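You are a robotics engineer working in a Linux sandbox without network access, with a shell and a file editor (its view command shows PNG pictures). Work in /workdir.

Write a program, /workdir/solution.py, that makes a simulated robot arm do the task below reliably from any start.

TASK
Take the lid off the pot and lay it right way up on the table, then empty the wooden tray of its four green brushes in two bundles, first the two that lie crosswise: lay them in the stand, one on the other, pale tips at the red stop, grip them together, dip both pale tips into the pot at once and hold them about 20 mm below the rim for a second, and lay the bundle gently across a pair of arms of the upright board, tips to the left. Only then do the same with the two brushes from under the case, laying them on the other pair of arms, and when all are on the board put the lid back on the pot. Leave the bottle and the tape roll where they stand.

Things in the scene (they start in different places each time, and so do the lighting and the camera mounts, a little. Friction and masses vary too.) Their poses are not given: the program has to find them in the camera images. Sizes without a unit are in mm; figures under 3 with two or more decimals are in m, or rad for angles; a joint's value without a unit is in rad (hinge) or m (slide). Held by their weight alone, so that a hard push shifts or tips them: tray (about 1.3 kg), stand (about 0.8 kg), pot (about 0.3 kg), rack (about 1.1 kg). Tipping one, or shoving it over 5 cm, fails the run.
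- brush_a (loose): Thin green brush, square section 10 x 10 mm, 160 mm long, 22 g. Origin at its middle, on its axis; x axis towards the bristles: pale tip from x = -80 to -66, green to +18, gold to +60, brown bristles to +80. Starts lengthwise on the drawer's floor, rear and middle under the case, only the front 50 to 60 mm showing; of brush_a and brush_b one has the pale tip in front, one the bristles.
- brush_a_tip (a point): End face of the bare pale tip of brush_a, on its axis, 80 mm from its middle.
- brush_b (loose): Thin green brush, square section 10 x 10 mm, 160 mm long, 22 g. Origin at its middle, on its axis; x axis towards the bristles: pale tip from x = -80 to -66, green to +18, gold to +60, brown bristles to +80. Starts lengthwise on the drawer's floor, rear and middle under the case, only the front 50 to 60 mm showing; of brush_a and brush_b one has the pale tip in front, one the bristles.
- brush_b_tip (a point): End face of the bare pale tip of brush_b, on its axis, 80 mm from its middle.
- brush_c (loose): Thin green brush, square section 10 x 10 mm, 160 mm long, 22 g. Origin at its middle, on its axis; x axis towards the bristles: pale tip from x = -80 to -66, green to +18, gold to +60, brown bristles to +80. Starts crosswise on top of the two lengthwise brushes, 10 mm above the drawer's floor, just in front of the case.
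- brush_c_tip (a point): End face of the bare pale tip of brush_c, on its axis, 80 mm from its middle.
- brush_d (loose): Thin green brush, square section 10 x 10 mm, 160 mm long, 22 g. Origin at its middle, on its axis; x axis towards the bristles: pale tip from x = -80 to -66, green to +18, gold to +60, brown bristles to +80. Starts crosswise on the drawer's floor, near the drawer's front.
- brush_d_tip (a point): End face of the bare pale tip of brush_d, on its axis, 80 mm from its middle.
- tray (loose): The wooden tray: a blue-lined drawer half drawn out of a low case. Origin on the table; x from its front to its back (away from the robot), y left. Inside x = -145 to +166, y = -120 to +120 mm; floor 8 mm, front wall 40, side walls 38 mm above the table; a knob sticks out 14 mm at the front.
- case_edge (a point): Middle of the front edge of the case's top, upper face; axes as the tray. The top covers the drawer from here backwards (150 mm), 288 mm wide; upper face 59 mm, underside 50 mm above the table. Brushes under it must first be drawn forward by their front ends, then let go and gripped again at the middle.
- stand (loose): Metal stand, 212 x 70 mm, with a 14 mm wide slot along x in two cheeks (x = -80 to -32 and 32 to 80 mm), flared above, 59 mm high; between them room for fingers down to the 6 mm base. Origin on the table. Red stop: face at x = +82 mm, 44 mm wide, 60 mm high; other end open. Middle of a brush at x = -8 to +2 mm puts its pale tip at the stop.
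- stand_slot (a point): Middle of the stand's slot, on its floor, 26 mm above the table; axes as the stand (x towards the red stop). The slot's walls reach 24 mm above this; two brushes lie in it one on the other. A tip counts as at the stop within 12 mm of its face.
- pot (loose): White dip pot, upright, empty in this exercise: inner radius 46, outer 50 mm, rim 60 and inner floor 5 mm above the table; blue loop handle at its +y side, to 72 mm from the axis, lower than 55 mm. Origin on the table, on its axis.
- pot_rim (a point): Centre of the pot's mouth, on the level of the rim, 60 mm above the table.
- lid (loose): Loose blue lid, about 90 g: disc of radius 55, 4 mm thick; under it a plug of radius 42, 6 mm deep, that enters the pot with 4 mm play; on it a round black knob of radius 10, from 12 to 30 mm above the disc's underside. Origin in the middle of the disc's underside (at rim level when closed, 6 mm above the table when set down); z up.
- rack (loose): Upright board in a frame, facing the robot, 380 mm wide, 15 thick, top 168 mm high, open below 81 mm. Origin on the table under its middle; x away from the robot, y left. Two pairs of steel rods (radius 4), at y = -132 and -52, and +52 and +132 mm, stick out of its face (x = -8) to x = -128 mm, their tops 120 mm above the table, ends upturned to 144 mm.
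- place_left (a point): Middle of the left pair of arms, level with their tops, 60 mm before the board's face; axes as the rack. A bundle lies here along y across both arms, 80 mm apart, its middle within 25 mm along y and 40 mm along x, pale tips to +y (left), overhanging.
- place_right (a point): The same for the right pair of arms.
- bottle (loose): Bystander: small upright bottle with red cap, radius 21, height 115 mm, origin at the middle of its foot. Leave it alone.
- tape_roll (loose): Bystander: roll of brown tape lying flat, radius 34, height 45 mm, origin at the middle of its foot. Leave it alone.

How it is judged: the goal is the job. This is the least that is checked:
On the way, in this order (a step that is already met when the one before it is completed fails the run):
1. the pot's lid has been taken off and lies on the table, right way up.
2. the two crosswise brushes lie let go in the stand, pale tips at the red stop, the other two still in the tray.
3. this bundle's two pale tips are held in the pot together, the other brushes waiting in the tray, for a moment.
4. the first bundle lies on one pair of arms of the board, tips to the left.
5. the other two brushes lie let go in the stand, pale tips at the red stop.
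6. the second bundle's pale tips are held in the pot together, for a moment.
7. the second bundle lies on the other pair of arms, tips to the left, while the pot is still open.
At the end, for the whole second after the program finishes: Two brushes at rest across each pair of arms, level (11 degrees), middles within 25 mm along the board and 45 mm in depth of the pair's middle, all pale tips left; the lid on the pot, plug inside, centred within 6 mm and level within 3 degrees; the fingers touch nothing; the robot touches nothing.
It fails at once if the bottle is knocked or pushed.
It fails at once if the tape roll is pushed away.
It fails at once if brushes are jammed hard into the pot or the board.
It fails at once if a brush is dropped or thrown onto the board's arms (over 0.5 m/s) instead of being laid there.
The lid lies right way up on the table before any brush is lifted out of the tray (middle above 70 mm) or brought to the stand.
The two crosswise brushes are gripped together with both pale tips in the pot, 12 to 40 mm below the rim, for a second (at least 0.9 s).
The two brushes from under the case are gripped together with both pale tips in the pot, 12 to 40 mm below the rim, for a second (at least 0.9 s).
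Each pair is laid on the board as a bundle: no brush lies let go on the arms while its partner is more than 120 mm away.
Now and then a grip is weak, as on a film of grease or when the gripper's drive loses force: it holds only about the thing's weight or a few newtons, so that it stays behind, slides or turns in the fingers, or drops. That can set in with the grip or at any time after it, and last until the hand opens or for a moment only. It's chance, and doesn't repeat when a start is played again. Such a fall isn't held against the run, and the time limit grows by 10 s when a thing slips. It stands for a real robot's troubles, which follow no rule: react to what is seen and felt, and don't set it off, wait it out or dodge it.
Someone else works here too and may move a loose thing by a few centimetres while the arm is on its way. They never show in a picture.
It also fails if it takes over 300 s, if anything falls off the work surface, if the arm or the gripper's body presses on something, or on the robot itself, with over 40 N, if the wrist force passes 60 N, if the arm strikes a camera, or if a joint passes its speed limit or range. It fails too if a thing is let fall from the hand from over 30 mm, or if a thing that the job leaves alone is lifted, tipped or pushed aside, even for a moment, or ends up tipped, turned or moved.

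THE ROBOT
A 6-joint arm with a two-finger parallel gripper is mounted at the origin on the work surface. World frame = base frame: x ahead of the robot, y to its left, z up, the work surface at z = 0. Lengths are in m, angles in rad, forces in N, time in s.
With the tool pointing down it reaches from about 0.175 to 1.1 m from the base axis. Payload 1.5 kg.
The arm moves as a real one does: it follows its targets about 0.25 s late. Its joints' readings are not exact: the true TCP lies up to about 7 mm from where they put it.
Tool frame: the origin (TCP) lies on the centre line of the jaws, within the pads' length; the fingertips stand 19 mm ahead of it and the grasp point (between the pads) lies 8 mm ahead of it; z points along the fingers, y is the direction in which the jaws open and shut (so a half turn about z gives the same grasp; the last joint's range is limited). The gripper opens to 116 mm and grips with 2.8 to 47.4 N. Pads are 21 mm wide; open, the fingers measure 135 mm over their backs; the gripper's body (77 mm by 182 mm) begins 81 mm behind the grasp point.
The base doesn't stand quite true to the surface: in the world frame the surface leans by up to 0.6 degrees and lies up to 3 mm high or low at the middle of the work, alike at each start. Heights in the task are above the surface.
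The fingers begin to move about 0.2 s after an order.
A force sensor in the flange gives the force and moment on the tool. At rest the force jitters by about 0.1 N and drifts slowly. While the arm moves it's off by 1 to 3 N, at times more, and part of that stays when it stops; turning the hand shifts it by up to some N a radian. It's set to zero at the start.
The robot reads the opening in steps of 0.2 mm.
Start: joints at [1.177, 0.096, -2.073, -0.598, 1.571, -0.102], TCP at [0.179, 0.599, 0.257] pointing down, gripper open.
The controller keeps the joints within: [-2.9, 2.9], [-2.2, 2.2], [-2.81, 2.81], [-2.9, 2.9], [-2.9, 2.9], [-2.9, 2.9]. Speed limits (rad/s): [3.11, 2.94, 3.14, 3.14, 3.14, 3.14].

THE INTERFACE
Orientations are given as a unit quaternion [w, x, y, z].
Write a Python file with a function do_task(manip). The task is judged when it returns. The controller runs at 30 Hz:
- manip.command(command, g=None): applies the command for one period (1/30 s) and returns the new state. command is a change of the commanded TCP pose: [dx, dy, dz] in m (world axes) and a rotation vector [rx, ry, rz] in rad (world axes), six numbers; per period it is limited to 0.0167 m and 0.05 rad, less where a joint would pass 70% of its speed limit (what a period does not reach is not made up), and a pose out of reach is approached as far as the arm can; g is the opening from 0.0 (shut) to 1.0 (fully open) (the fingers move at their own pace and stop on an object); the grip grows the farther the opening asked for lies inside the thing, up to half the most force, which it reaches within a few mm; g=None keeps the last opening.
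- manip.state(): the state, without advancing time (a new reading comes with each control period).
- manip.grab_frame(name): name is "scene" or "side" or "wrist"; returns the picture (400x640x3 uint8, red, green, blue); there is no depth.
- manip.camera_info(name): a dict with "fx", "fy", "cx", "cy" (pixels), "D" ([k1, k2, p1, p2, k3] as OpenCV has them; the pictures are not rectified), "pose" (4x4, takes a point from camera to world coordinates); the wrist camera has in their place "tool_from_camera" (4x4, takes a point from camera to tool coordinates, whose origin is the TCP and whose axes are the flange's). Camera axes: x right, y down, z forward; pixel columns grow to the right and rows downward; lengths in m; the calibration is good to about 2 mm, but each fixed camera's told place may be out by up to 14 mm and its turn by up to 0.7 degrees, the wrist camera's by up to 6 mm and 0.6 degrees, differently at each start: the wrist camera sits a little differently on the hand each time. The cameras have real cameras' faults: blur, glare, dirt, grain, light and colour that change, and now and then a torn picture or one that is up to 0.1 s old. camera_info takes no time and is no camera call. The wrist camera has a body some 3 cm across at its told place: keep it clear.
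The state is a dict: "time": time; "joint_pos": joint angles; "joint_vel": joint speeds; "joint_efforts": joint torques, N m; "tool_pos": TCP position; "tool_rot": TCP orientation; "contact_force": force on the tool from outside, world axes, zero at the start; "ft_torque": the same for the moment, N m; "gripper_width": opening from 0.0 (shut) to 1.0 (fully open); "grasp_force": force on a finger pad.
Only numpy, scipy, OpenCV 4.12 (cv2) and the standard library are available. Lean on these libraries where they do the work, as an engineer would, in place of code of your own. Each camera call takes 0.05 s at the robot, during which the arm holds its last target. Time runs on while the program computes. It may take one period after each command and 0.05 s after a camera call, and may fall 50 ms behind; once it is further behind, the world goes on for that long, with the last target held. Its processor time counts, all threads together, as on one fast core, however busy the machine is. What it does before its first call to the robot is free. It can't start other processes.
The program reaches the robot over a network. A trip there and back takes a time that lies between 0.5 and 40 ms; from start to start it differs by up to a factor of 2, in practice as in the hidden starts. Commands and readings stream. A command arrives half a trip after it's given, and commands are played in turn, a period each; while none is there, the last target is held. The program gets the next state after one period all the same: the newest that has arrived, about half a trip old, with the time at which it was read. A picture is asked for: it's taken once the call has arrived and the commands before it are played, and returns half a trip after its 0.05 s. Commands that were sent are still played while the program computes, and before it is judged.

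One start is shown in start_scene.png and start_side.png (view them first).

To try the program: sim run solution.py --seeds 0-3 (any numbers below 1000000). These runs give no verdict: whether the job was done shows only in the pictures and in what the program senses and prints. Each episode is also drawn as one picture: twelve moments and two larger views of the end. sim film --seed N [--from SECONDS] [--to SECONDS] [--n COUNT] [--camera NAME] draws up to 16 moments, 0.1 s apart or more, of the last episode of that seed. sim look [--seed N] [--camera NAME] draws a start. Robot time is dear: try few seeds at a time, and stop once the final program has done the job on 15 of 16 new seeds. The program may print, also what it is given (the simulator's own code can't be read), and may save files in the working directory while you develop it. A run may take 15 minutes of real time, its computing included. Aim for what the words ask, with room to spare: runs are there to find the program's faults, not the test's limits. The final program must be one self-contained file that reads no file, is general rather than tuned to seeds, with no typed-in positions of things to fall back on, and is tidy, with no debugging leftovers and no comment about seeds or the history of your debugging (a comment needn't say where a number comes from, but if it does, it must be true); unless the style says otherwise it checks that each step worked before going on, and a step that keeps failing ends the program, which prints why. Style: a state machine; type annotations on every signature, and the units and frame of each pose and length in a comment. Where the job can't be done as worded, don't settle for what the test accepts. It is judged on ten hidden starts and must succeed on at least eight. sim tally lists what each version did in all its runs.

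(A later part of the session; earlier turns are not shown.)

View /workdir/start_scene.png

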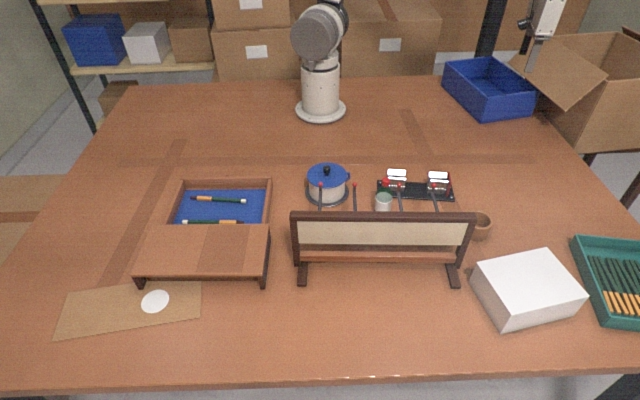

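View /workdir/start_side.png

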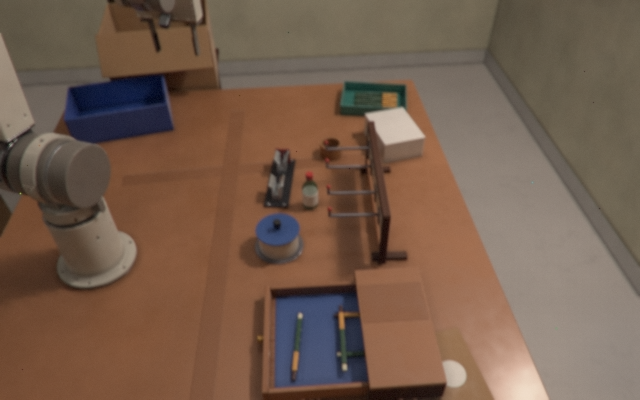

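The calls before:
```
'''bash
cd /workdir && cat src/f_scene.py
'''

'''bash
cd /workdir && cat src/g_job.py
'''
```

```text
# ---------------------------------------------------------------------------------------------
# What is known of the scene
# ---------------------------------------------------------------------------------------------
WORK_CENTRE, WORK_REACH = (0.52, 0.0, 0.0), (0.28, 0.55)  # the area searched: world, m
LEAST_REACH = 0.335  # m from the base axis that the elbow allows with the tool on the table


@dataclass
class Table:
    """The table as a plane in the arm's own readings, estimated from things of known height."""

    rows: list[Array] = field(default_factory=lambda: list(np.c_[np.diag([0.2, 0.1, 0.1]), np.zeros(3)]))

    @property
    def measured(self) -> bool:
        """Whether anything has been measured yet; the first three rows only say it is about level."""
        return len(self.rows) > 3

    def height(self, position: ArrayLike) -> float:
        """World z (m) of the table under a world position."""
        rows = np.array(self.rows)
        return float(self.terms(position) @ np.linalg.lstsq(rows[:, :3], rows[:, 3])[0])

    def learn(self, pose: Array, above: float) -> None:
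        """Take in that a measured pose lies `above` (m) the table."""
        self.rows.append(np.r_[self.terms(pose[:3, 3]), pose[2, 3] - above])

    def under(self, pose: Array, above: float = 0.0) -> Array:
        """The pose moved up or down to lie `above` (m) the table."""
        return raised(pose, self.height(pose[:3, 3]) + above - pose[2, 3])

    @staticmethod
    def terms(position: ArrayLike) -> Array:
        """Constant and slope terms of the plane at a world position (m)."""
        return np.r_[1.0, np.asarray(position)[:2] - WORK_CENTRE[:2]]


@dataclass
class Scene:
    """The last known pose of each thing."""

    table: Table
    tray: Array
    stand: Array
    pot: Array
    lid: Array
    rack: Array
    bottle: Array | None
    tape: Array | None
    brushes: list[Array] = field(default_factory=list)  # those beside the one to be gripped

    def skyline(self, points: Array, margin: float) -> Array:
        """World z (m) of the top of whatever lies within `margin` (m) of the verticals through world points."""
        boxes = [(self.tray, -0.157, CASE_EDGE, -0.132, 0.132, TRAY_FLOOR),  # pose, x0, x1, y0, y1, top
                 (self.tray, -0.157, TRAY_FRONT, -0.132, 0.132, 0.040),
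                 (self.tray, -0.172, TRAY_FRONT, -0.010, 0.010, 0.035),
                 (self.tray, -0.157, CASE_EDGE, TRAY_SIDE, 0.132, 0.038),
                 (self.tray, -0.157, CASE_EDGE, -0.132, -TRAY_SIDE, 0.038),
                 (self.tray, CASE_EDGE, CASE_EDGE + 0.150, -0.144, 0.144, CASE_TOP),
                 (self.stand, -STAND_HALF_X, STAND_HALF_X, -STAND_HALF_Y, STAND_HALF_Y, STAND_BASE),
                 (self.stand, -0.080, -0.032, -0.020, 0.020, STOP_TOP),
                 (self.stand, 0.032, 0.090, -STOP_HALF_Y, STOP_HALF_Y, STOP_TOP),
                 (self.rack, -0.012, 0.012, -0.190, 0.190, 0.168)]
        for y in ROD_Y:
            boxes += [(self.rack, BALL_X, 0.0, y - 0.004, y + 0.004, ROD_TOP),
                      (self.rack, BALL_X - 0.006, BALL_X + 0.006, y - 0.006, y + 0.006, 0.147)]
        half = BRUSH_SIDE / 2
        for brush, x in product(self.brushes, np.arange(-0.075, 0.076, 0.010)):  # in level pieces, with 4 mm to spare
            boxes.append((make_pose(transform(brush, (x, 0, 0)), yaw_of(brush)), -half, half, -half, half, half + 0.004))
        rings = [(self.pot, POT_INNER, POT_OUTER, POT_RIM),  # pose, inner and outer radius, top
                 (self.pot, POT_OUTER, 0.072, 0.055),  # wherever its handle may be
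                 (self.lid, 0.0, LID_RADIUS, LID_THICKNESS), (self.lid, 0.0, KNOB_RADIUS, KNOB_TOP)]
        rings += [(pose, 0.0, radius, top) for pose, radius, top in
                  ((self.bottle, BOTTLE_RADIUS, BOTTLE_TOP), (self.tape, TAPE_RADIUS, TAPE_TOP)) if pose is not None]
        tops = np.full(len(points), self.table.height(points.mean(axis=0)))
        for pose, x0, x1, y0, y1, top in boxes:
            x, y, _ = local(pose, points).T
            inside = (x > x0 - margin) & (x < x1 + margin) & (y > y0 - margin) & (y < y1 + margin)
            tops[inside] = np.maximum(tops[inside], pose[2, 3] + top)
        for pose, inner, outer, top in rings:
            radius = np.linalg.norm(points[:, :2] - pose[:2, 3], axis=1)
            inside = (radius > inner - margin) & (radius < outer + margin)
            tops[inside] = np.maximum(tops[inside], pose[2, 3] + top)
        return tops

    def headroom(self, tool: Array, opening: float, margin: float = 0.0015) -> float:
        """Least height (m) of the hand, at this pose and opening (m), above the things within `margin` (m)."""
        finger_y = opening / 2 + np.array([0.0, FINGER_THICKNESS])
        hand = np.r_[box_corners((-PAD_HALF_WIDTH, 0, PAD_HALF_WIDTH), np.r_[finger_y, -finger_y],
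                                 np.linspace(-0.07, FINGERTIP, 10)),
                     box_corners(np.linspace(-0.0385, 0.0385, 11), np.linspace(-0.091, 0.091, 21), -0.073),
                     box_corners((0.06, 0.08, 0.10), (-0.04, -0.02, 0.0), -0.14)]
        points = transform(tool, hand)
        return float((points[:, 2] - self.skyline(points, margin)).min())

    def carrying_height(self, start: Array, goal: Array) -> float:
        """World z (m) of the TCP at which hand and load clear everything between two tool poses."""
        tops = self.skyline(np.linspace(start[:3, 3], goal[:3, 3], 30), 0.125)
        return max(tops.max(), 0.075 if self.bottle is not None else BOTTLE_TOP) + 0.060

    def is_under_case(self, brush: Array) -> bool:
        """Whether a brush at this pose reaches under the case's top."""
        x, y, z = local(self.tray, transform(brush, [(-BRUSH_HALF, 0, 0), (BRUSH_HALF, 0, 0)])).T
        return bool(((x > CASE_EDGE - 0.002) & (x < 0.170) & (np.abs(y) < TRAY_SIDE) & (z < CASE_UNDER)).any())

    def free_spot(self, views: Sequence[View], wanted: Array, radius: float, overhang: float) -> Array:
        """Pose on the table near the pose `wanted`, clear for `radius` (m) and in reach for `overhang` (m) round it."""
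        cell = 0.004
        corner, size = np.array([0.05, -0.65]), (170, 326)
        busy, seen = 0.0, 0.0
        for view in views:
            light = cv2.GaussianBlur(np.log(view.cues["light"] + 0.1), (0, 0), 1.2)
            edges = ramp(cv2.morphologyEx(light, cv2.MORPH_GRADIENT, np.ones((5, 5))), 0.2, 0.4)
            things = np.maximum(edges, view.cues["blue"] + view.cues["green"])
            busy += view.top_down(things * view.clear, corner, 0.0, cell, size)
            seen += view.top_down(view.clear, corner, 0.0, cell, size)
        busy = np.where(seen > 0.5, busy / np.maximum(seen, 0.5), 0.3).astype(np.float32)
        disc = cv2.getStructuringElement(cv2.MORPH_ELLIPSE, (2 * int(radius / cell) + 1,) * 2)
        points = Scores(busy, busy, np.r_[corner, 0.0], cell).positions().reshape(-1, 3)
        taken = (self.skyline(points, cell) > self.table.height(points.mean(axis=0)) + 0.001).reshape(busy.shape)
        cost = 10 * cv2.filter2D(busy, -1, disc / disc.sum()) + 10.0 * cv2.dilate(taken.astype(np.uint8), disc)
        cost = cost.ravel() + np.linalg.norm(points[:, :2] - wanted[:2, 3], axis=1)
        cost[np.linalg.norm(points, axis=1) < LEAST_REACH + overhang] = np.inf
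        if cost.min() > 2.0:
            raise Failure("there is no free place on the table")
        return self.table.under(make_pose(points[np.argmin(cost)]))
```

```text
# ---------------------------------------------------------------------------------------------
# The job
# ---------------------------------------------------------------------------------------------
SURVEY = (tool_pose((0.33, 0.33, 0.36), 1.3), tool_pose((0.53, 0.18, 0.38), 0.0),
          tool_pose((0.53, -0.22, 0.38), 0.0))  # tool poses whose pictures cover the work area
OVERVIEW_HEIGHT = 0.20  # world z (m) of the TCP for a picture of one whole thing
HOVER = 0.055  # m above a grasp or a resting place from which the last picture is taken
BRUSH_OPENING, KNOB_OPENING, LOOK_OPENING = 0.026, 0.050, 0.090  # m
BRUSH_DEPTH = 0.0005  # m that the fingertips pass a single brush's axis
BUNDLE_DEPTH = 0.016  # the same for the upper brush of a bundle
OFF_MIDDLE = 0.016  # m from its middle within which a brush must be held for the stand and the arms
TIP_GAP = 0.003  # m left between the pale tips and the red stop
DIP_TILT = np.radians(40)
DIP_DEPTH = 0.021  # m from the rim to the point between the two tips
MOST_FAILURES = 6  # of one step with one bundle

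Result = TypeVar("Result")


class Step(Enum):
    """The states of the job."""

    SURVEY = auto()
    LID_OFF = auto()
    FIND_BRUSH = auto()
    DRAW_BRUSH = auto()
    PICK_BRUSH = auto()
    STOW = auto()
    CHECK_STAND = auto()
    GRIP_BUNDLE = auto()
    DIP = auto()
    HANG = auto()
    CHECK_RACK = auto()
    LID_ON = auto()
    RECOVER = auto()
    PUT_DOWN = auto()
    SEARCH_BRUSH = auto()
    SEARCH_LID = auto()
    DONE = auto()


@dataclass
class Load:
    """What the hand holds."""

    pose: Array  # tool frame; of a bundle, its upper brush
    brushes: int  # 0 for the lid
    has_slid: bool = False

    def corners(self) -> Array:
        """Corners of a convex body round the load (tool frame, m)."""
        return transform(self.pose, BRUSH_BODY if self.brushes else hoop("", LID_RADIUS + 0.002, 0.0).points)


@dataclass(frozen=True)
class Grasp:
    """How to grip a brush."""

    along: float = 0.0  # brush x, m
    depth: float = BRUSH_DEPTH  # m that the fingertips pass its axis
    flipped: bool = False  # the camera is on the side of the bristles, not of the pale tip
    opening: float = BRUSH_OPENING  # m, on the way down
    aside: float = 0.0  # brush y, m

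    def on(self, brush: Array) -> Array:
        """Tool pose for the brush at this pose."""
        return brush @ tool_pose((self.along, self.aside, FINGERTIP - self.depth), 0.0 if self.flipped else np.pi)


def overview(pose: Array, yaw: float, height: float = OVERVIEW_HEIGHT, aside: float = 0.0) -> Array:
    """Tool pose at world z = `height` (m) that shows `pose` ahead of the fingers, or `aside` (m) of there."""
    return tool_pose(np.r_[pose[:2, 3], height], yaw) @ make_pose((-0.045, 0.020 + aside, 0))


class Job:
    """The state machine: each step's method does it, checks it and returns the next step."""

    def __init__(self, manip: Any) -> None:
        self.arm = Arm(manip)
        self.scene: Scene
        self.survey_views: list[View] = []
        self.load: Load | None = None
        self.brush = np.eye(4)  # pose of the brush to be gripped next, or of its front end
        self.stacked = 0  # brushes that lie in the stand
        self.bundles_done = 0
        self.strays = 0  # brushes that have been dropped or put aside
        self.stray_place = make_pose(WORK_CENTRE)  # pose near which the last of them should lie
        self.failed: tuple[Step, Failure] = (Step.SURVEY, Failure())  # what RECOVER has to mend

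    def run(self) -> None:
        """Go through the steps; one that keeps failing ends the job."""
        failures: Counter[tuple[Step, int]] = Counter()
        step = Step.SURVEY
        while step is not Step.DONE:
            self.say(step.name)
            try:
                step = getattr(self, step.name.lower())()
            except Failure as failure:
                self.say(f"{step.name} failed: {failure}")
                failures[step, self.bundles_done] += 1
                if failures[step, self.bundles_done] >= MOST_FAILURES:
                    self.say(f"giving up: {step.name} has failed {MOST_FAILURES} times, the last time as {failure}")
                    return
                if step is not Step.RECOVER:
                    self.failed = step, failure
                step = Step.RECOVER
        self.say("the job is done")

    def say(self, text: str) -> None:
        """Print with the robot's time."""
        print(f"{self.arm.state['time']:6.1f} s  {text}")

    # ----- motions and looks that the steps share -----

    def rise(self, height: float) -> None:
        """Go straight up to world z = `height` (m) if the TCP is lower."""
        if self.arm.target[2, 3] < height - 0.001:
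            self.arm.move(raised(self.arm.target, height - self.arm.target[2, 3]), 0.3)

    def travel(self, goal: Array, opening: float | None = None) -> None:
        """Take the tool to `goal` over the top of everything, setting the opening (m) on the way."""
        height = self.scene.carrying_height(self.arm.target, goal)
        self.rise(height)
        self.arm.move(raised(goal, max(height - goal[2, 3], 0.0)), opening=opening)
        if goal[2, 3] < height - 0.001:
            self.arm.move(goal, 0.3)

    def examine(self, measure: Callable[[View], Result]) -> Result:
        """Look and measure; where glare or shade is in the way, try again from nearby."""
        start = self.arm.target
        for shift in ((-0.030, 0.025, -0.035), (-0.015, -0.030, -0.050)):  # tool frame, m
            try:
                return measure(self.arm.look())
            except Unseen as failure:
                self.say(f"looking again: {failure}")
                self.arm.move(start @ make_pose(shift), 0.15)
        return measure(self.arm.look())

    def line_up(self, aim: Callable[[View], Array]) -> Array:
        """Hover over the tool pose that `aim` makes of a view, until two looks agree; returns that pose."""
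        hover = self.arm.target
        for _ in range(4):
            goal = self.examine(aim)
            before, hover = hover, raised(goal, HOVER)
            self.arm.move(hover, 0.15)
            if gap(hover, before) < 0.005 and abs(wrap(yaw_of(hover) - yaw_of(before))) < 0.07:
                return goal
        raise Failure("the thing does not stay where it is seen")

    def take(self, grasp: Array, thing: Array, brushes: int, careful: float = 0.002) -> None:
        """Go down to the tool pose `grasp`, feeling for the last `careful` (m), and grip the thing at its pose."""
        self.arm.move(raised(grasp, careful), 0.12, force_limit=10.0)
        self.arm.settle()
        if self.arm.creep_down(grasp[2, 3], FINGER_CREEP, 4.0):
            self.arm.back_off(UP, 0.003)
            self.arm.settle()
        self.arm.grip(BRUSH_SIDE if brushes else 2 * KNOB_RADIUS)
        self.load = Load(np.linalg.inv(raised(grasp, self.arm.pose[2, 3] - grasp[2, 3])) @ thing, brushes)
        dbg('take', (self.arm.pose[:3,3]-grasp[:3,3])*1000, 'w',self.arm.opening, 'F',self.arm.state['grasp_force'], 'room', self.scene.headroom(grasp,0.026)*1000)

    def lift(self, height: float) -> None:
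        """Lift the load by `height` (m); if the grip feels weak, put it back."""
        start = self.arm.target
        self.arm.move(raised(start, height), 0.11, force_limit=20.0)
        if not self.arm.grip_is_firm:
            self.arm.move(raised(start, 0.002), 0.07, force_limit=7.0)
            self.arm.settle()
            self.stacked = 2 if self.load.brushes == 2 else self.stacked
            self.let_go()
            raise Failure("the grip has gone weak")

    def holding_at(self, place: Array) -> Array:
        """Tool pose that puts the load at pose `place`."""
        return place @ np.linalg.inv(self.load.pose)

    def lower_onto(self, goal: Array, leeway: float) -> float:
        """Lower the load until it touches within `leeway` (m) of the tool pose `goal`; returns how far above."""
        self.arm.move(raised(goal, leeway), 0.07, force_limit=7.0)
        self.arm.settle()
        if not self.arm.creep_down(goal[2, 3] - leeway - 0.001, LOAD_CREEP, 1.8):
            raise Slipped("the load meets nothing where it should rest")
        dbg('touch', (self.arm.pose[:3,3]-goal[:3,3])*1000)
        return self.arm.pose[2, 3] - goal[2, 3]

    def let_go(self) -> None:
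        """Open the fingers just clear of the load."""
        self.load = None
        self.arm.set_opening(self.arm.opening + 0.012)

    def check_load(self, view: View) -> View:
        """Measure the load in the fingers; returns the view with the load hidden."""
        load = self.load
        if load.brushes:
            pose = measure_held_brush(view, load.pose)
            if abs(pose[0, 3]) > OFF_MIDDLE:
                raise Slipped("the brush is held too far from its middle")
        else:
            pose = load.pose.copy()
            pose[:3, 3] = local(view.tool, measure_lid(view, view.tool @ load.pose, 0.012)[:3, 3])
            dbg('load', (pose[:3,3]-load.pose[:3,3])*1000)
        load.has_slid |= bool(np.linalg.norm(pose[:3, 3] - load.pose[:3, 3]) > 0.005)
        load.pose = pose
        return replace(view, hidden=(transform(view.tool, load.corners()),))

    def sideways(self) -> float:
        """Yaw (rad) of the tool that keeps its wide body parallel to the board, camera to the left."""
        return yaw_of(self.scene.rack) + np.pi / 2

    def in_slot(self, layer: int) -> Array:
        """Pose of a brush in the stand with its tip at the stop; layer 0 is the lower one."""
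        position = STOP_FACE - TIP_GAP - BRUSH_HALF, 0, SLOT_FLOOR + (layer + 0.5) * BRUSH_SIDE
        return self.scene.stand @ make_pose(position, np.pi)

    def on_arms(self, bundle: int) -> Array:
        """Pose of the upper brush of a bundle on its pair of arms."""
        return self.scene.rack @ make_pose((*PLACES[bundle], ROD_TOP + 1.5 * BRUSH_SIDE), -np.pi / 2)

    # ----- finding everything -----

    def survey(self) -> Step:
        """Look over the table, calibrate the camera's mount on the fingers and find everything."""
        views = []
        for pose, opening in zip(SURVEY, (FULL_OPENING, 0.0, FULL_OPENING)):
            self.arm.move(pose, opening=opening)
            views.append(self.arm.look())
        self.arm.mount = calibrate_mount(views)
        views = self.survey_views = [replace(view, mount=self.arm.mount) for view in views]
        centre = make_pose(WORK_CENTRE)
        lid = spot_lid(views, raised(centre, POT_RIM), WORK_REACH)
        self.scene = Scene(Table(), lid=lid, pot=raised(lid, -POT_RIM),
                           tray=spot_tray(views, centre, WORK_REACH, yaw_range(0, 40, 5)),
                           stand=spot_stand(views, centre, WORK_REACH),
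                           rack=spot_rack(views, centre @ make_pose((-BALL_X, 0, 0)), WORK_REACH, yaw_range(0, 30, 2)),
                           bottle=spot_bottle(views, centre, WORK_REACH), tape=spot_tape(views, centre, WORK_REACH))
        dbg('scene', self.scene.tray, self.scene.stand, self.scene.pot, self.scene.rack, self.scene.bottle)
        return Step.LID_OFF

    # ----- the lid -----

    def lid_step(self) -> Step:
        """The step in which the lid is to be moved next."""
        return Step.LID_ON if self.bundles_done else Step.LID_OFF

    def take_lid(self) -> None:
        """Grip the lid by its knob and lift it."""
        scene, yaw = self.scene, self.sideways()
        grasp_height = 0.013 + FINGERTIP  # lid frame, m

        def aim(view: View) -> Array:
            scene.lid = measure_lid(view, scene.lid, 0.06)
            knob = spot_knob(view, scene.lid)
            dbg('lid', scene.lid, 'knob', (knob-scene.lid)[:2,3]*1000)
            tilted = gap(knob, scene.lid) > 0.004
            return tool_pose(transform(knob if tilted else scene.lid, (0, 0, grasp_height)), yaw)

        self.travel(tool_pose(transform(scene.lid, (0, 0, grasp_height + HOVER)), yaw), KNOB_OPENING)
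        grasp = self.line_up(aim)
        if not scene.table.measured:
            scene.table.learn(scene.lid, POT_RIM)
            scene.pot = raised(scene.lid, -POT_RIM)
        self.take(grasp, make_pose(scene.lid[:3, 3], yaw), 0)
        self.lift(0.025)

    def lay_lid(self) -> None:
        """Lay the lid that is in the hand on a free part of the table, and see that it lies there."""
        scene = self.scene
        scene.lid = scene.pot
        spot = scene.free_spot(self.survey_views, scene.pot, LID_RADIUS + 0.045, 0.025)
        place = make_pose(transform(spot, (0, 0, LID_PLUG)), yaw_of(self.arm.target))
        self.travel(raised(self.holding_at(place), 0.03))
        self.examine(self.check_load)
        self.lower_onto(self.holding_at(place), 0.006)
        self.let_go()
        scene.lid = place
        self.arm.move(raised(self.arm.target, HOVER), 0.3)
        scene.lid = self.examine(lambda view: measure_lid(view, place, 0.03))
        dbg('lid', scene.lid, place)
        if abs(scene.lid[2, 3] - place[2, 3]) > 0.007:
            raise Failure("the lid does not lie flat on the table")
        scene.table.learn(scene.lid, LID_PLUG)

    def lid_off(self) -> Step:
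        """Take the lid off the pot and lay it on the table."""
        if self.load is None:
            self.take_lid()
        self.lay_lid()
        return Step.CHECK_STAND

    def lid_on(self) -> Step:
        """Put the lid back on the pot."""
        scene, yaw = self.scene, self.sideways()

        def find_pot(view: View) -> Array:
            return measure_pot(self.check_load(view), scene.pot, 0.06)

        if self.load is None:
            self.take_lid()
        for _ in range(3):
            self.travel(tool_pose(np.r_[scene.pot[:2, 3], 0.17], yaw) @ make_pose((-0.085, 0, 0)))
            before, scene.pot = scene.pot, self.examine(find_pot)
            if gap(before, scene.pot) < 0.012:
                break
        place = make_pose(transform(scene.pot, (0, 0, POT_RIM)), yaw)
        goal = self.holding_at(place)
        self.travel(raised(goal, 0.025))
        self.arm.settle()
        if self.lower_onto(goal, 0.008) > 0.6 * LID_PLUG:
            raise Failure("the lid's plug stands on the rim")
        self.let_go()
        scene.lid = place
        self.arm.move(raised(self.arm.target, HOVER), 0.3)
        scene.lid = self.examine(lambda view: measure_lid(view, place, 0.03))
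        dbg('lid', scene.lid, place)
        if gap(scene.lid, place) > 0.006 or abs(scene.lid[2, 3] - place[2, 3]) > 0.004:
            raise Failure("the lid does not sit on the pot")
        self.rise(OVERVIEW_HEIGHT)
        self.arm.settle()
        return Step.DONE

    # ----- from the tray to the stand -----

    def find_brush(self) -> Step:
        """Look into the drawer and choose the next brush."""
        if self.strays:
            return Step.SEARCH_BRUSH
        scene = self.scene
        on_floor = TRAY_FLOOR + BRUSH_SIDE / 2
< truncated lines 328-406 >
...ft(HOVER)
        self.strays = max(self.strays - 1, 0)
        return Step.STOW if abs(grasp.along) < OFF_MIDDLE - 0.004 else Step.PUT_DOWN

    def stow(self) -> Step:
        """Lay the load in the stand, pale tips at the stop."""
        scene = self.scene
        layer = self.stacked + self.load.brushes - 1

        def aim(view: View) -> Array:
            scene.stand = measure_stand(self.check_load(view), scene.table.under(scene.stand), 0.0)
            dbg('stand', scene.stand)
            return self.holding_at(self.in_slot(layer))

        self.travel(raised(self.holding_at(self.in_slot(layer)), HOVER))
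        self.lower_onto(self.line_up(aim), 0.005)
        self.let_go()
        self.stacked = layer + 1
        return Step.CHECK_STAND

    def check_stand(self) -> Step:
        """See how the upper brush lies in the stand; its height tells how many there are."""
        scene = self.scene

        def upper_brush(view: View) -> Array | None:
            scene.stand = facing_stop(view, measure_stand(view, scene.table.under(scene.stand), 0.003))
            between = raised(self.in_slot(0), BRUSH_SIDE / 2)
            yaws = np.r_[yaw_range(yaw_of(between), 4, 2), yaw_range(yaw_of(scene.stand), 4, 2)]
            for rough in [self.in_slot(max(self.stacked - 1, 0))] + spot_brushes([view], between, 0.06, yaws):
                pose, likeness = fit_brush([view], rough, level_slack(0.008))
                dbg('stand', scene.stand, 'brush', local(scene.stand, pose[:3,3])*1000, likeness)
                if likeness > BRUSH_LIKENESS and abs(local(scene.stand, pose[:3, 3])[1]) < 0.008:
                    return pose
            if self.stacked:
                raise Unseen("no brush is seen in the stand")
            return None

        self.travel(overview(scene.stand, yaw_of(scene.stand)), LOOK_OPENING)
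        brush = self.examine(upper_brush)
        scene.table.learn(scene.stand, 0.0)
        if brush is None:
            return Step.FIND_BRUSH
        tip_x, _, z = local(scene.stand, transform(brush, (-BRUSH_HALF, 0, 0)))
        layer = (z - SLOT_FLOOR) / BRUSH_SIDE - 0.5
        count = self.stacked if self.stacked and abs(layer + 1 - self.stacked) < 0.7 else max(round(layer), 0) + 1
        if count > 2 or abs(tip_x - STOP_FACE + TIP_GAP) > 0.007:
            self.say("the upper brush lies wrongly in the stand")
            self.brush, self.stacked = brush, min(count, max(self.stacked, 1)) - 1
            self.strays, self.stray_place = max(self.strays, 1), brush
            return Step.PICK_BRUSH
        self.strays = max(self.strays - (count - self.stacked), 0)
        self.stacked = count
        self.brush = brush
        return Step.GRIP_BUNDLE if count == 2 else Step.FIND_BRUSH

    # ----- from the stand through the pot to the board -----

    def grip_bundle(self) -> Step:
        """Grip both brushes in the stand and lift them out."""
        scene = self.scene
        upper_x = local(scene.stand, self.brush[:3, 3])[0]

        def upper() -> Array:
            return scene.stand @ make_pose((upper_x, 0, SLOT_FLOOR + 1.5 * BRUSH_SIDE), np.pi)

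        def grasp() -> Array:
            grasps = [Grasp(along, BUNDLE_DEPTH).on(upper()) for along in (0.0, 0.006, -0.006, 0.010, -0.010)]
            return max(grasps, key=lambda pose: min(scene.headroom(pose, BRUSH_OPENING), 0.008))

        def aim(view: View) -> Array:
            scene.stand = measure_stand(view, scene.stand, 0.0)
            dbg('stand', scene.stand)
            return grasp()

        def see_both_lifted(view: View) -> None:
            left = brush_likeness(self.check_load(view), self.in_slot(0)[None])[0]
            dbg('left', left)
            if left > BRUSH_LIKENESS:
                self.load.brushes, self.stacked = 1, 1

        self.travel(raised(grasp(), HOVER), BRUSH_OPENING)
        self.take(self.line_up(aim), upper(), 2, careful=0.0)
        dbg('bodyroom', [round(scene.headroom(self.arm.target, 0.0, m)*1000) for m in (0.005,0.015)], local(scene.rack, scene.stand[:3,3])*1000, local(scene.rack, scene.pot[:3,3])*1000, local(scene.stand, scene.bottle[:3,3])*1000)
        self.stacked = 0
        self.lift(HOVER)
        self.arm.move(overview(scene.stand, yaw_of(self.arm.target), aside=0.03), 0.2)
        self.examine(see_both_lifted)
        if self.load.brushes < 2 or self.load.has_slid or not self.arm.grip_is_firm:
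            self.say("the bundle is not held well and goes back into the stand")
            return Step.STOW
        return Step.DIP

    def dip(self) -> Step:
        """Hold both pale tips in the pot."""
        scene, yaw = self.scene, self.sideways()

        def dipping() -> Array:
            """Tool pose with the tips a little past the pot's axis, turned off the board if it is close."""
            tips = make_pose((0.014, 0, POT_RIM - DIP_DEPTH), np.pi, -DIP_TILT)
            upper = tips @ make_pose((BRUSH_HALF, 0, BRUSH_SIDE / 2))
            poses = [self.holding_at(make_pose(scene.pot[:3, 3], yaw + turn) @ upper) for turn in (0, 0.25, 0.5, -0.25)]
            dbg('diproom', scene.headroom(poses[0], BRUSH_SIDE, 0.012)*1000)
            return max(poses, key=lambda pose: min(scene.headroom(pose, BRUSH_SIDE, 0.012), 0.010))

        def find_pot(view: View) -> Array:
            return measure_pot(self.check_load(view), scene.pot, 0.06)

        self.travel(overview(scene.pot, yaw, 0.18, aside=0.03))
        scene.pot = self.examine(find_pot)
        if self.load.has_slid or not self.arm.grip_is_firm:
            self.say("the bundle is not held well and goes back into the stand")
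            return Step.STOW
        self.arm.move(raised(dipping(), 0.045), 0.2)
        scene.pot = find_pot(self.arm.look())
        goal = dipping()
        self.arm.move(raised(goal, 0.045), 0.1)
        self.arm.move(goal, 0.08, force_limit=5.0)
        self.arm.settle()
        self.arm.wait(0.8)
        view = self.arm.look()
        self.check_load(view)
        depths = POT_RIM - local(scene.pot, transform(view.tool @ self.load.pose,
                                                      [(-BRUSH_HALF, 0, 0), (-BRUSH_HALF, 0, -BRUSH_SIDE)]))[:, 2]
        self.say(f"the tips are {depths[0] * 1000:.0f} and {depths[1] * 1000:.0f} mm below the rim")
        self.arm.move(raised(self.arm.target, 0.05), 0.12)
        self.arm.move(tool_pose(np.r_[self.arm.target[:2, 3], OVERVIEW_HEIGHT], yaw), 0.2)
        if depths.min() < 0.013 or depths.max() > 0.036:
            raise Failure("the tips were not at the right depth")
        return Step.HANG

    def hang(self) -> Step:
        """Lay the bundle across its pair of arms."""
        scene = self.scene

        def aim(view: View) -> Array:
            scene.rack = measure_rack(self.check_load(view), scene.table.under(scene.rack))
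            dbg('rack', scene.rack, scene.table.height(scene.rack[:3,3]))
            return self.holding_at(self.on_arms(self.bundles_done))

        self.travel(raised(self.holding_at(self.on_arms(self.bundles_done)), HOVER))
        self.lower_onto(self.line_up(aim), 0.006)
        self.let_go()
        self.arm.move(raised(self.arm.target, 0.03), 0.1)
        return Step.CHECK_RACK

    def check_rack(self) -> Step:
        """See that the bundle lies on its arms."""
        place = self.on_arms(self.bundles_done)

        def see_bundle(view: View) -> None:
            rough = spot_brushes([view], place, 0.04, yaw_range(yaw_of(place), 16, 4))
            fits = [fit_brush([view], pose, level_slack(0.008)) for pose in rough]
            offsets = [local(place, pose[:3, 3]) for pose, likeness in fits if likeness > BRUSH_LIKENESS]
            offsets = [offset for offset in offsets if (np.abs(offset) < (0.022, 0.040, 0.016)).all()]
            dbg('hung', *[o*1000 for o in offsets])
            if not offsets or (len(offsets) == 1 and offsets[0][2] < -0.7 * BRUSH_SIDE):
                raise Unseen("two brushes are not seen on the arms")

        self.travel(overview(place, yaw_of(self.arm.target), 0.28), LOOK_OPENING)
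        self.examine(see_bundle)
        self.bundles_done += 1
        return Step.LID_ON if self.bundles_done == 2 else Step.FIND_BRUSH

    # ----- when something has gone wrong -----

    def recover(self) -> Step:
        """Get the hand clear and decide where to take up the job again."""
        step, failure = self.failed
        arm, load = self.arm, self.load
        if step is Step.SURVEY:
            return step
        if load is not None and (arm.gripped_width is None or step is Step.DRAW_BRUSH):
            self.load = None
            if not load.brushes:
                self.scene.lid = arm.pose
            elif step is not Step.DRAW_BRUSH:
                self.stray_place = arm.pose
                self.strays = max(self.strays, 1) if step is Step.PICK_BRUSH else self.strays + load.brushes
        if self.load is None:
            arm.set_opening(max(arm.opening + 0.004, 0.018) if arm.opening < 0.04 else arm.opening)
        if arm.target[2, 3] < OVERVIEW_HEIGHT:
            arm.move(raised(arm.target, HOVER), 0.12, force_limit=np.inf)
        arm.move(tool_pose(arm.target[:3, 3], yaw_of(arm.target)))
        if step in (Step.LID_OFF, Step.LID_ON, Step.SEARCH_LID):
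            return Step.SEARCH_LID if self.load is None else self.lid_step()
        if self.load is None:
            return self.resume_empty_handed(step)
        if step is Step.PICK_BRUSH:
            self.strays = max(self.strays - 1, 0)
            return Step.PUT_DOWN
        if isinstance(failure, Slipped):
            return Step.PUT_DOWN
        return Step.STOW if step is Step.GRIP_BUNDLE else step

    def resume_empty_handed(self, failed: Step) -> Step:
        """Note which brushes are unaccounted for after a failed step, and choose where to look first."""
        scene, arms = self.scene, self.on_arms(self.bundles_done)
        if failed is Step.HANG and gap(self.stray_place, arms) < 0.05:
            self.strays = 0
            return Step.CHECK_RACK
        if failed is Step.FIND_BRUSH:
            self.strays, self.stray_place = 1, scene.tray
        elif failed is Step.SEARCH_BRUSH:
            self.strays = 0
        elif failed is Step.CHECK_RACK:
            self.strays, self.stray_place = 2, arms
        elif failed is Step.CHECK_STAND:
            self.strays, self.stray_place, self.stacked = self.strays + self.stacked, scene.stand, 0
            return Step.CHECK_STAND if not self.strays else Step.SEARCH_BRUSH
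        near_stand = self.strays and gap(self.stray_place, scene.stand) < 0.12
        return Step.CHECK_STAND if near_stand or failed is Step.GRIP_BUNDLE else Step.FIND_BRUSH

    def put_down(self) -> Step:
        """Lay brushes that are held askew on the table, which levels them, to grip them afresh."""
        scene, load = self.scene, self.load
        self.rise(OVERVIEW_HEIGHT + 0.05)
        spot = scene.free_spot(self.survey_views, self.arm.target, BRUSH_HALF + 0.03, 0.02 + abs(load.pose[0, 3]))
        yaw = yaw_of(self.arm.target @ load.pose)
        goal = self.holding_at(make_pose(transform(spot, (0, 0, (load.brushes - 0.5) * BRUSH_SIDE)), yaw))
        if abs(wrist_turn(goal)) > WRIST_RANGE:
            goal = tool_pose(goal[:3, 3], 0.0)
        self.arm.move(raised(goal, self.arm.target[2, 3] - goal[2, 3]))
        self.arm.move(raised(goal, 0.12), 0.2)
        self.arm.settle()
        try:
            self.arm.move(raised(goal, 0.006), 0.04, force_limit=14.0)
            self.arm.settle()
            self.arm.creep_down(goal[2, 3], FINGER_CREEP, 4.0)
        except Dropped:
            raise
        except Failure as failure:
            self.say(f"letting go early: {failure}")
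        self.let_go()
        self.strays, self.stray_place = self.strays + load.brushes, spot
        return Step.SEARCH_BRUSH

    def search_brush(self) -> Step:
        """Find a stray brush, first near where it was lost."""
        scene = self.scene

        def look() -> View:
            settled = [transform(self.on_arms(bundle), 1.2 * BRUSH_BODY) for bundle in range(self.bundles_done)]
            settled += [transform(self.in_slot(layer), BRUSH_BODY) for layer in range(self.stacked)]
            return replace(self.arm.look(), hidden=tuple(settled))

        def inspect(rough: Array) -> list[Array]:
            yaw = yaw_of(rough) + np.pi * (abs(wrist_turn(rough)) > np.pi / 2)
            self.travel(overview(rough, yaw, 0.24, aside=-0.01), LOOK_OPENING)
            views = [look()]
            self.arm.move(self.arm.target @ make_pose((0, 0.07, 0)), 0.2)
            views.append(look())
            table, found = scene.table.height(rough[:3, 3]), []
            for height in (0.010, 0.060, 0.125):
                for start in spot_brushes(views[:1], scene.table.under(rough, height), 0.08, yaw_range(0, 180, 4)):
                    pose, likeness = measure_fallen_brush(views, fit_brush(views[:1], start, level_slack(0.02))[0], table)
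                    dbg('stray', start, pose, likeness)
                    if likeness > BRUSH_LIKENESS and all(np.abs(pose - other).max() > 0.006 and
                                                         np.linalg.norm((pose - other)[:3, 3]) > 0.006 for other in found):
                        found.append(pose)
                if found:
                    break
            return found

        for pose in (overview(self.stray_place, 0.0, 0.32), *sorted(SURVEY, key=lambda pose: gap(pose, self.stray_place))):
            self.travel(pose, FULL_OPENING)
            view = look()
            seen = spot_brushes([view], scene.table.under(view.camera @ make_pose((0, 0, 0.45)), 0.025), 0.3, yaw_range(0, 180, 4))
            seen = [rough for rough in seen if not scene.is_under_case(rough) and gap(rough, np.eye(4)) < 0.85]
            for rough in sorted(seen, key=lambda rough: gap(rough, self.stray_place))[:3]:
                found = sorted(inspect(rough), key=lambda brush: -brush[2, 3])
                for brush in found:
                    scene.brushes = [other for other in found if other is not brush]
                    if not scene.is_under_case(brush) and self.plan_grasp(brush) is not None:
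                        self.brush = brush
                        return Step.PICK_BRUSH
        raise Failure("no stray brush is seen that could be gripped")

    def search_lid(self) -> Step:
        """Find the lid, first near where it was lost."""
        scene = self.scene
        for pose in (overview(scene.lid, self.sideways(), 0.32), *SURVEY):
            self.travel(pose, FULL_OPENING)
            view = self.arm.look()
            try:
                scene.lid = measure_lid(view, scene.table.under(view.camera @ make_pose((0, 0, 0.45)), 0.03), 0.3)
            except Unseen:
                continue
            return self.lid_step()
        raise Failure("the lid is not to be seen")


def do_task(manip: Any) -> None:
    """Entry point."""
    Job(manip).run()
```

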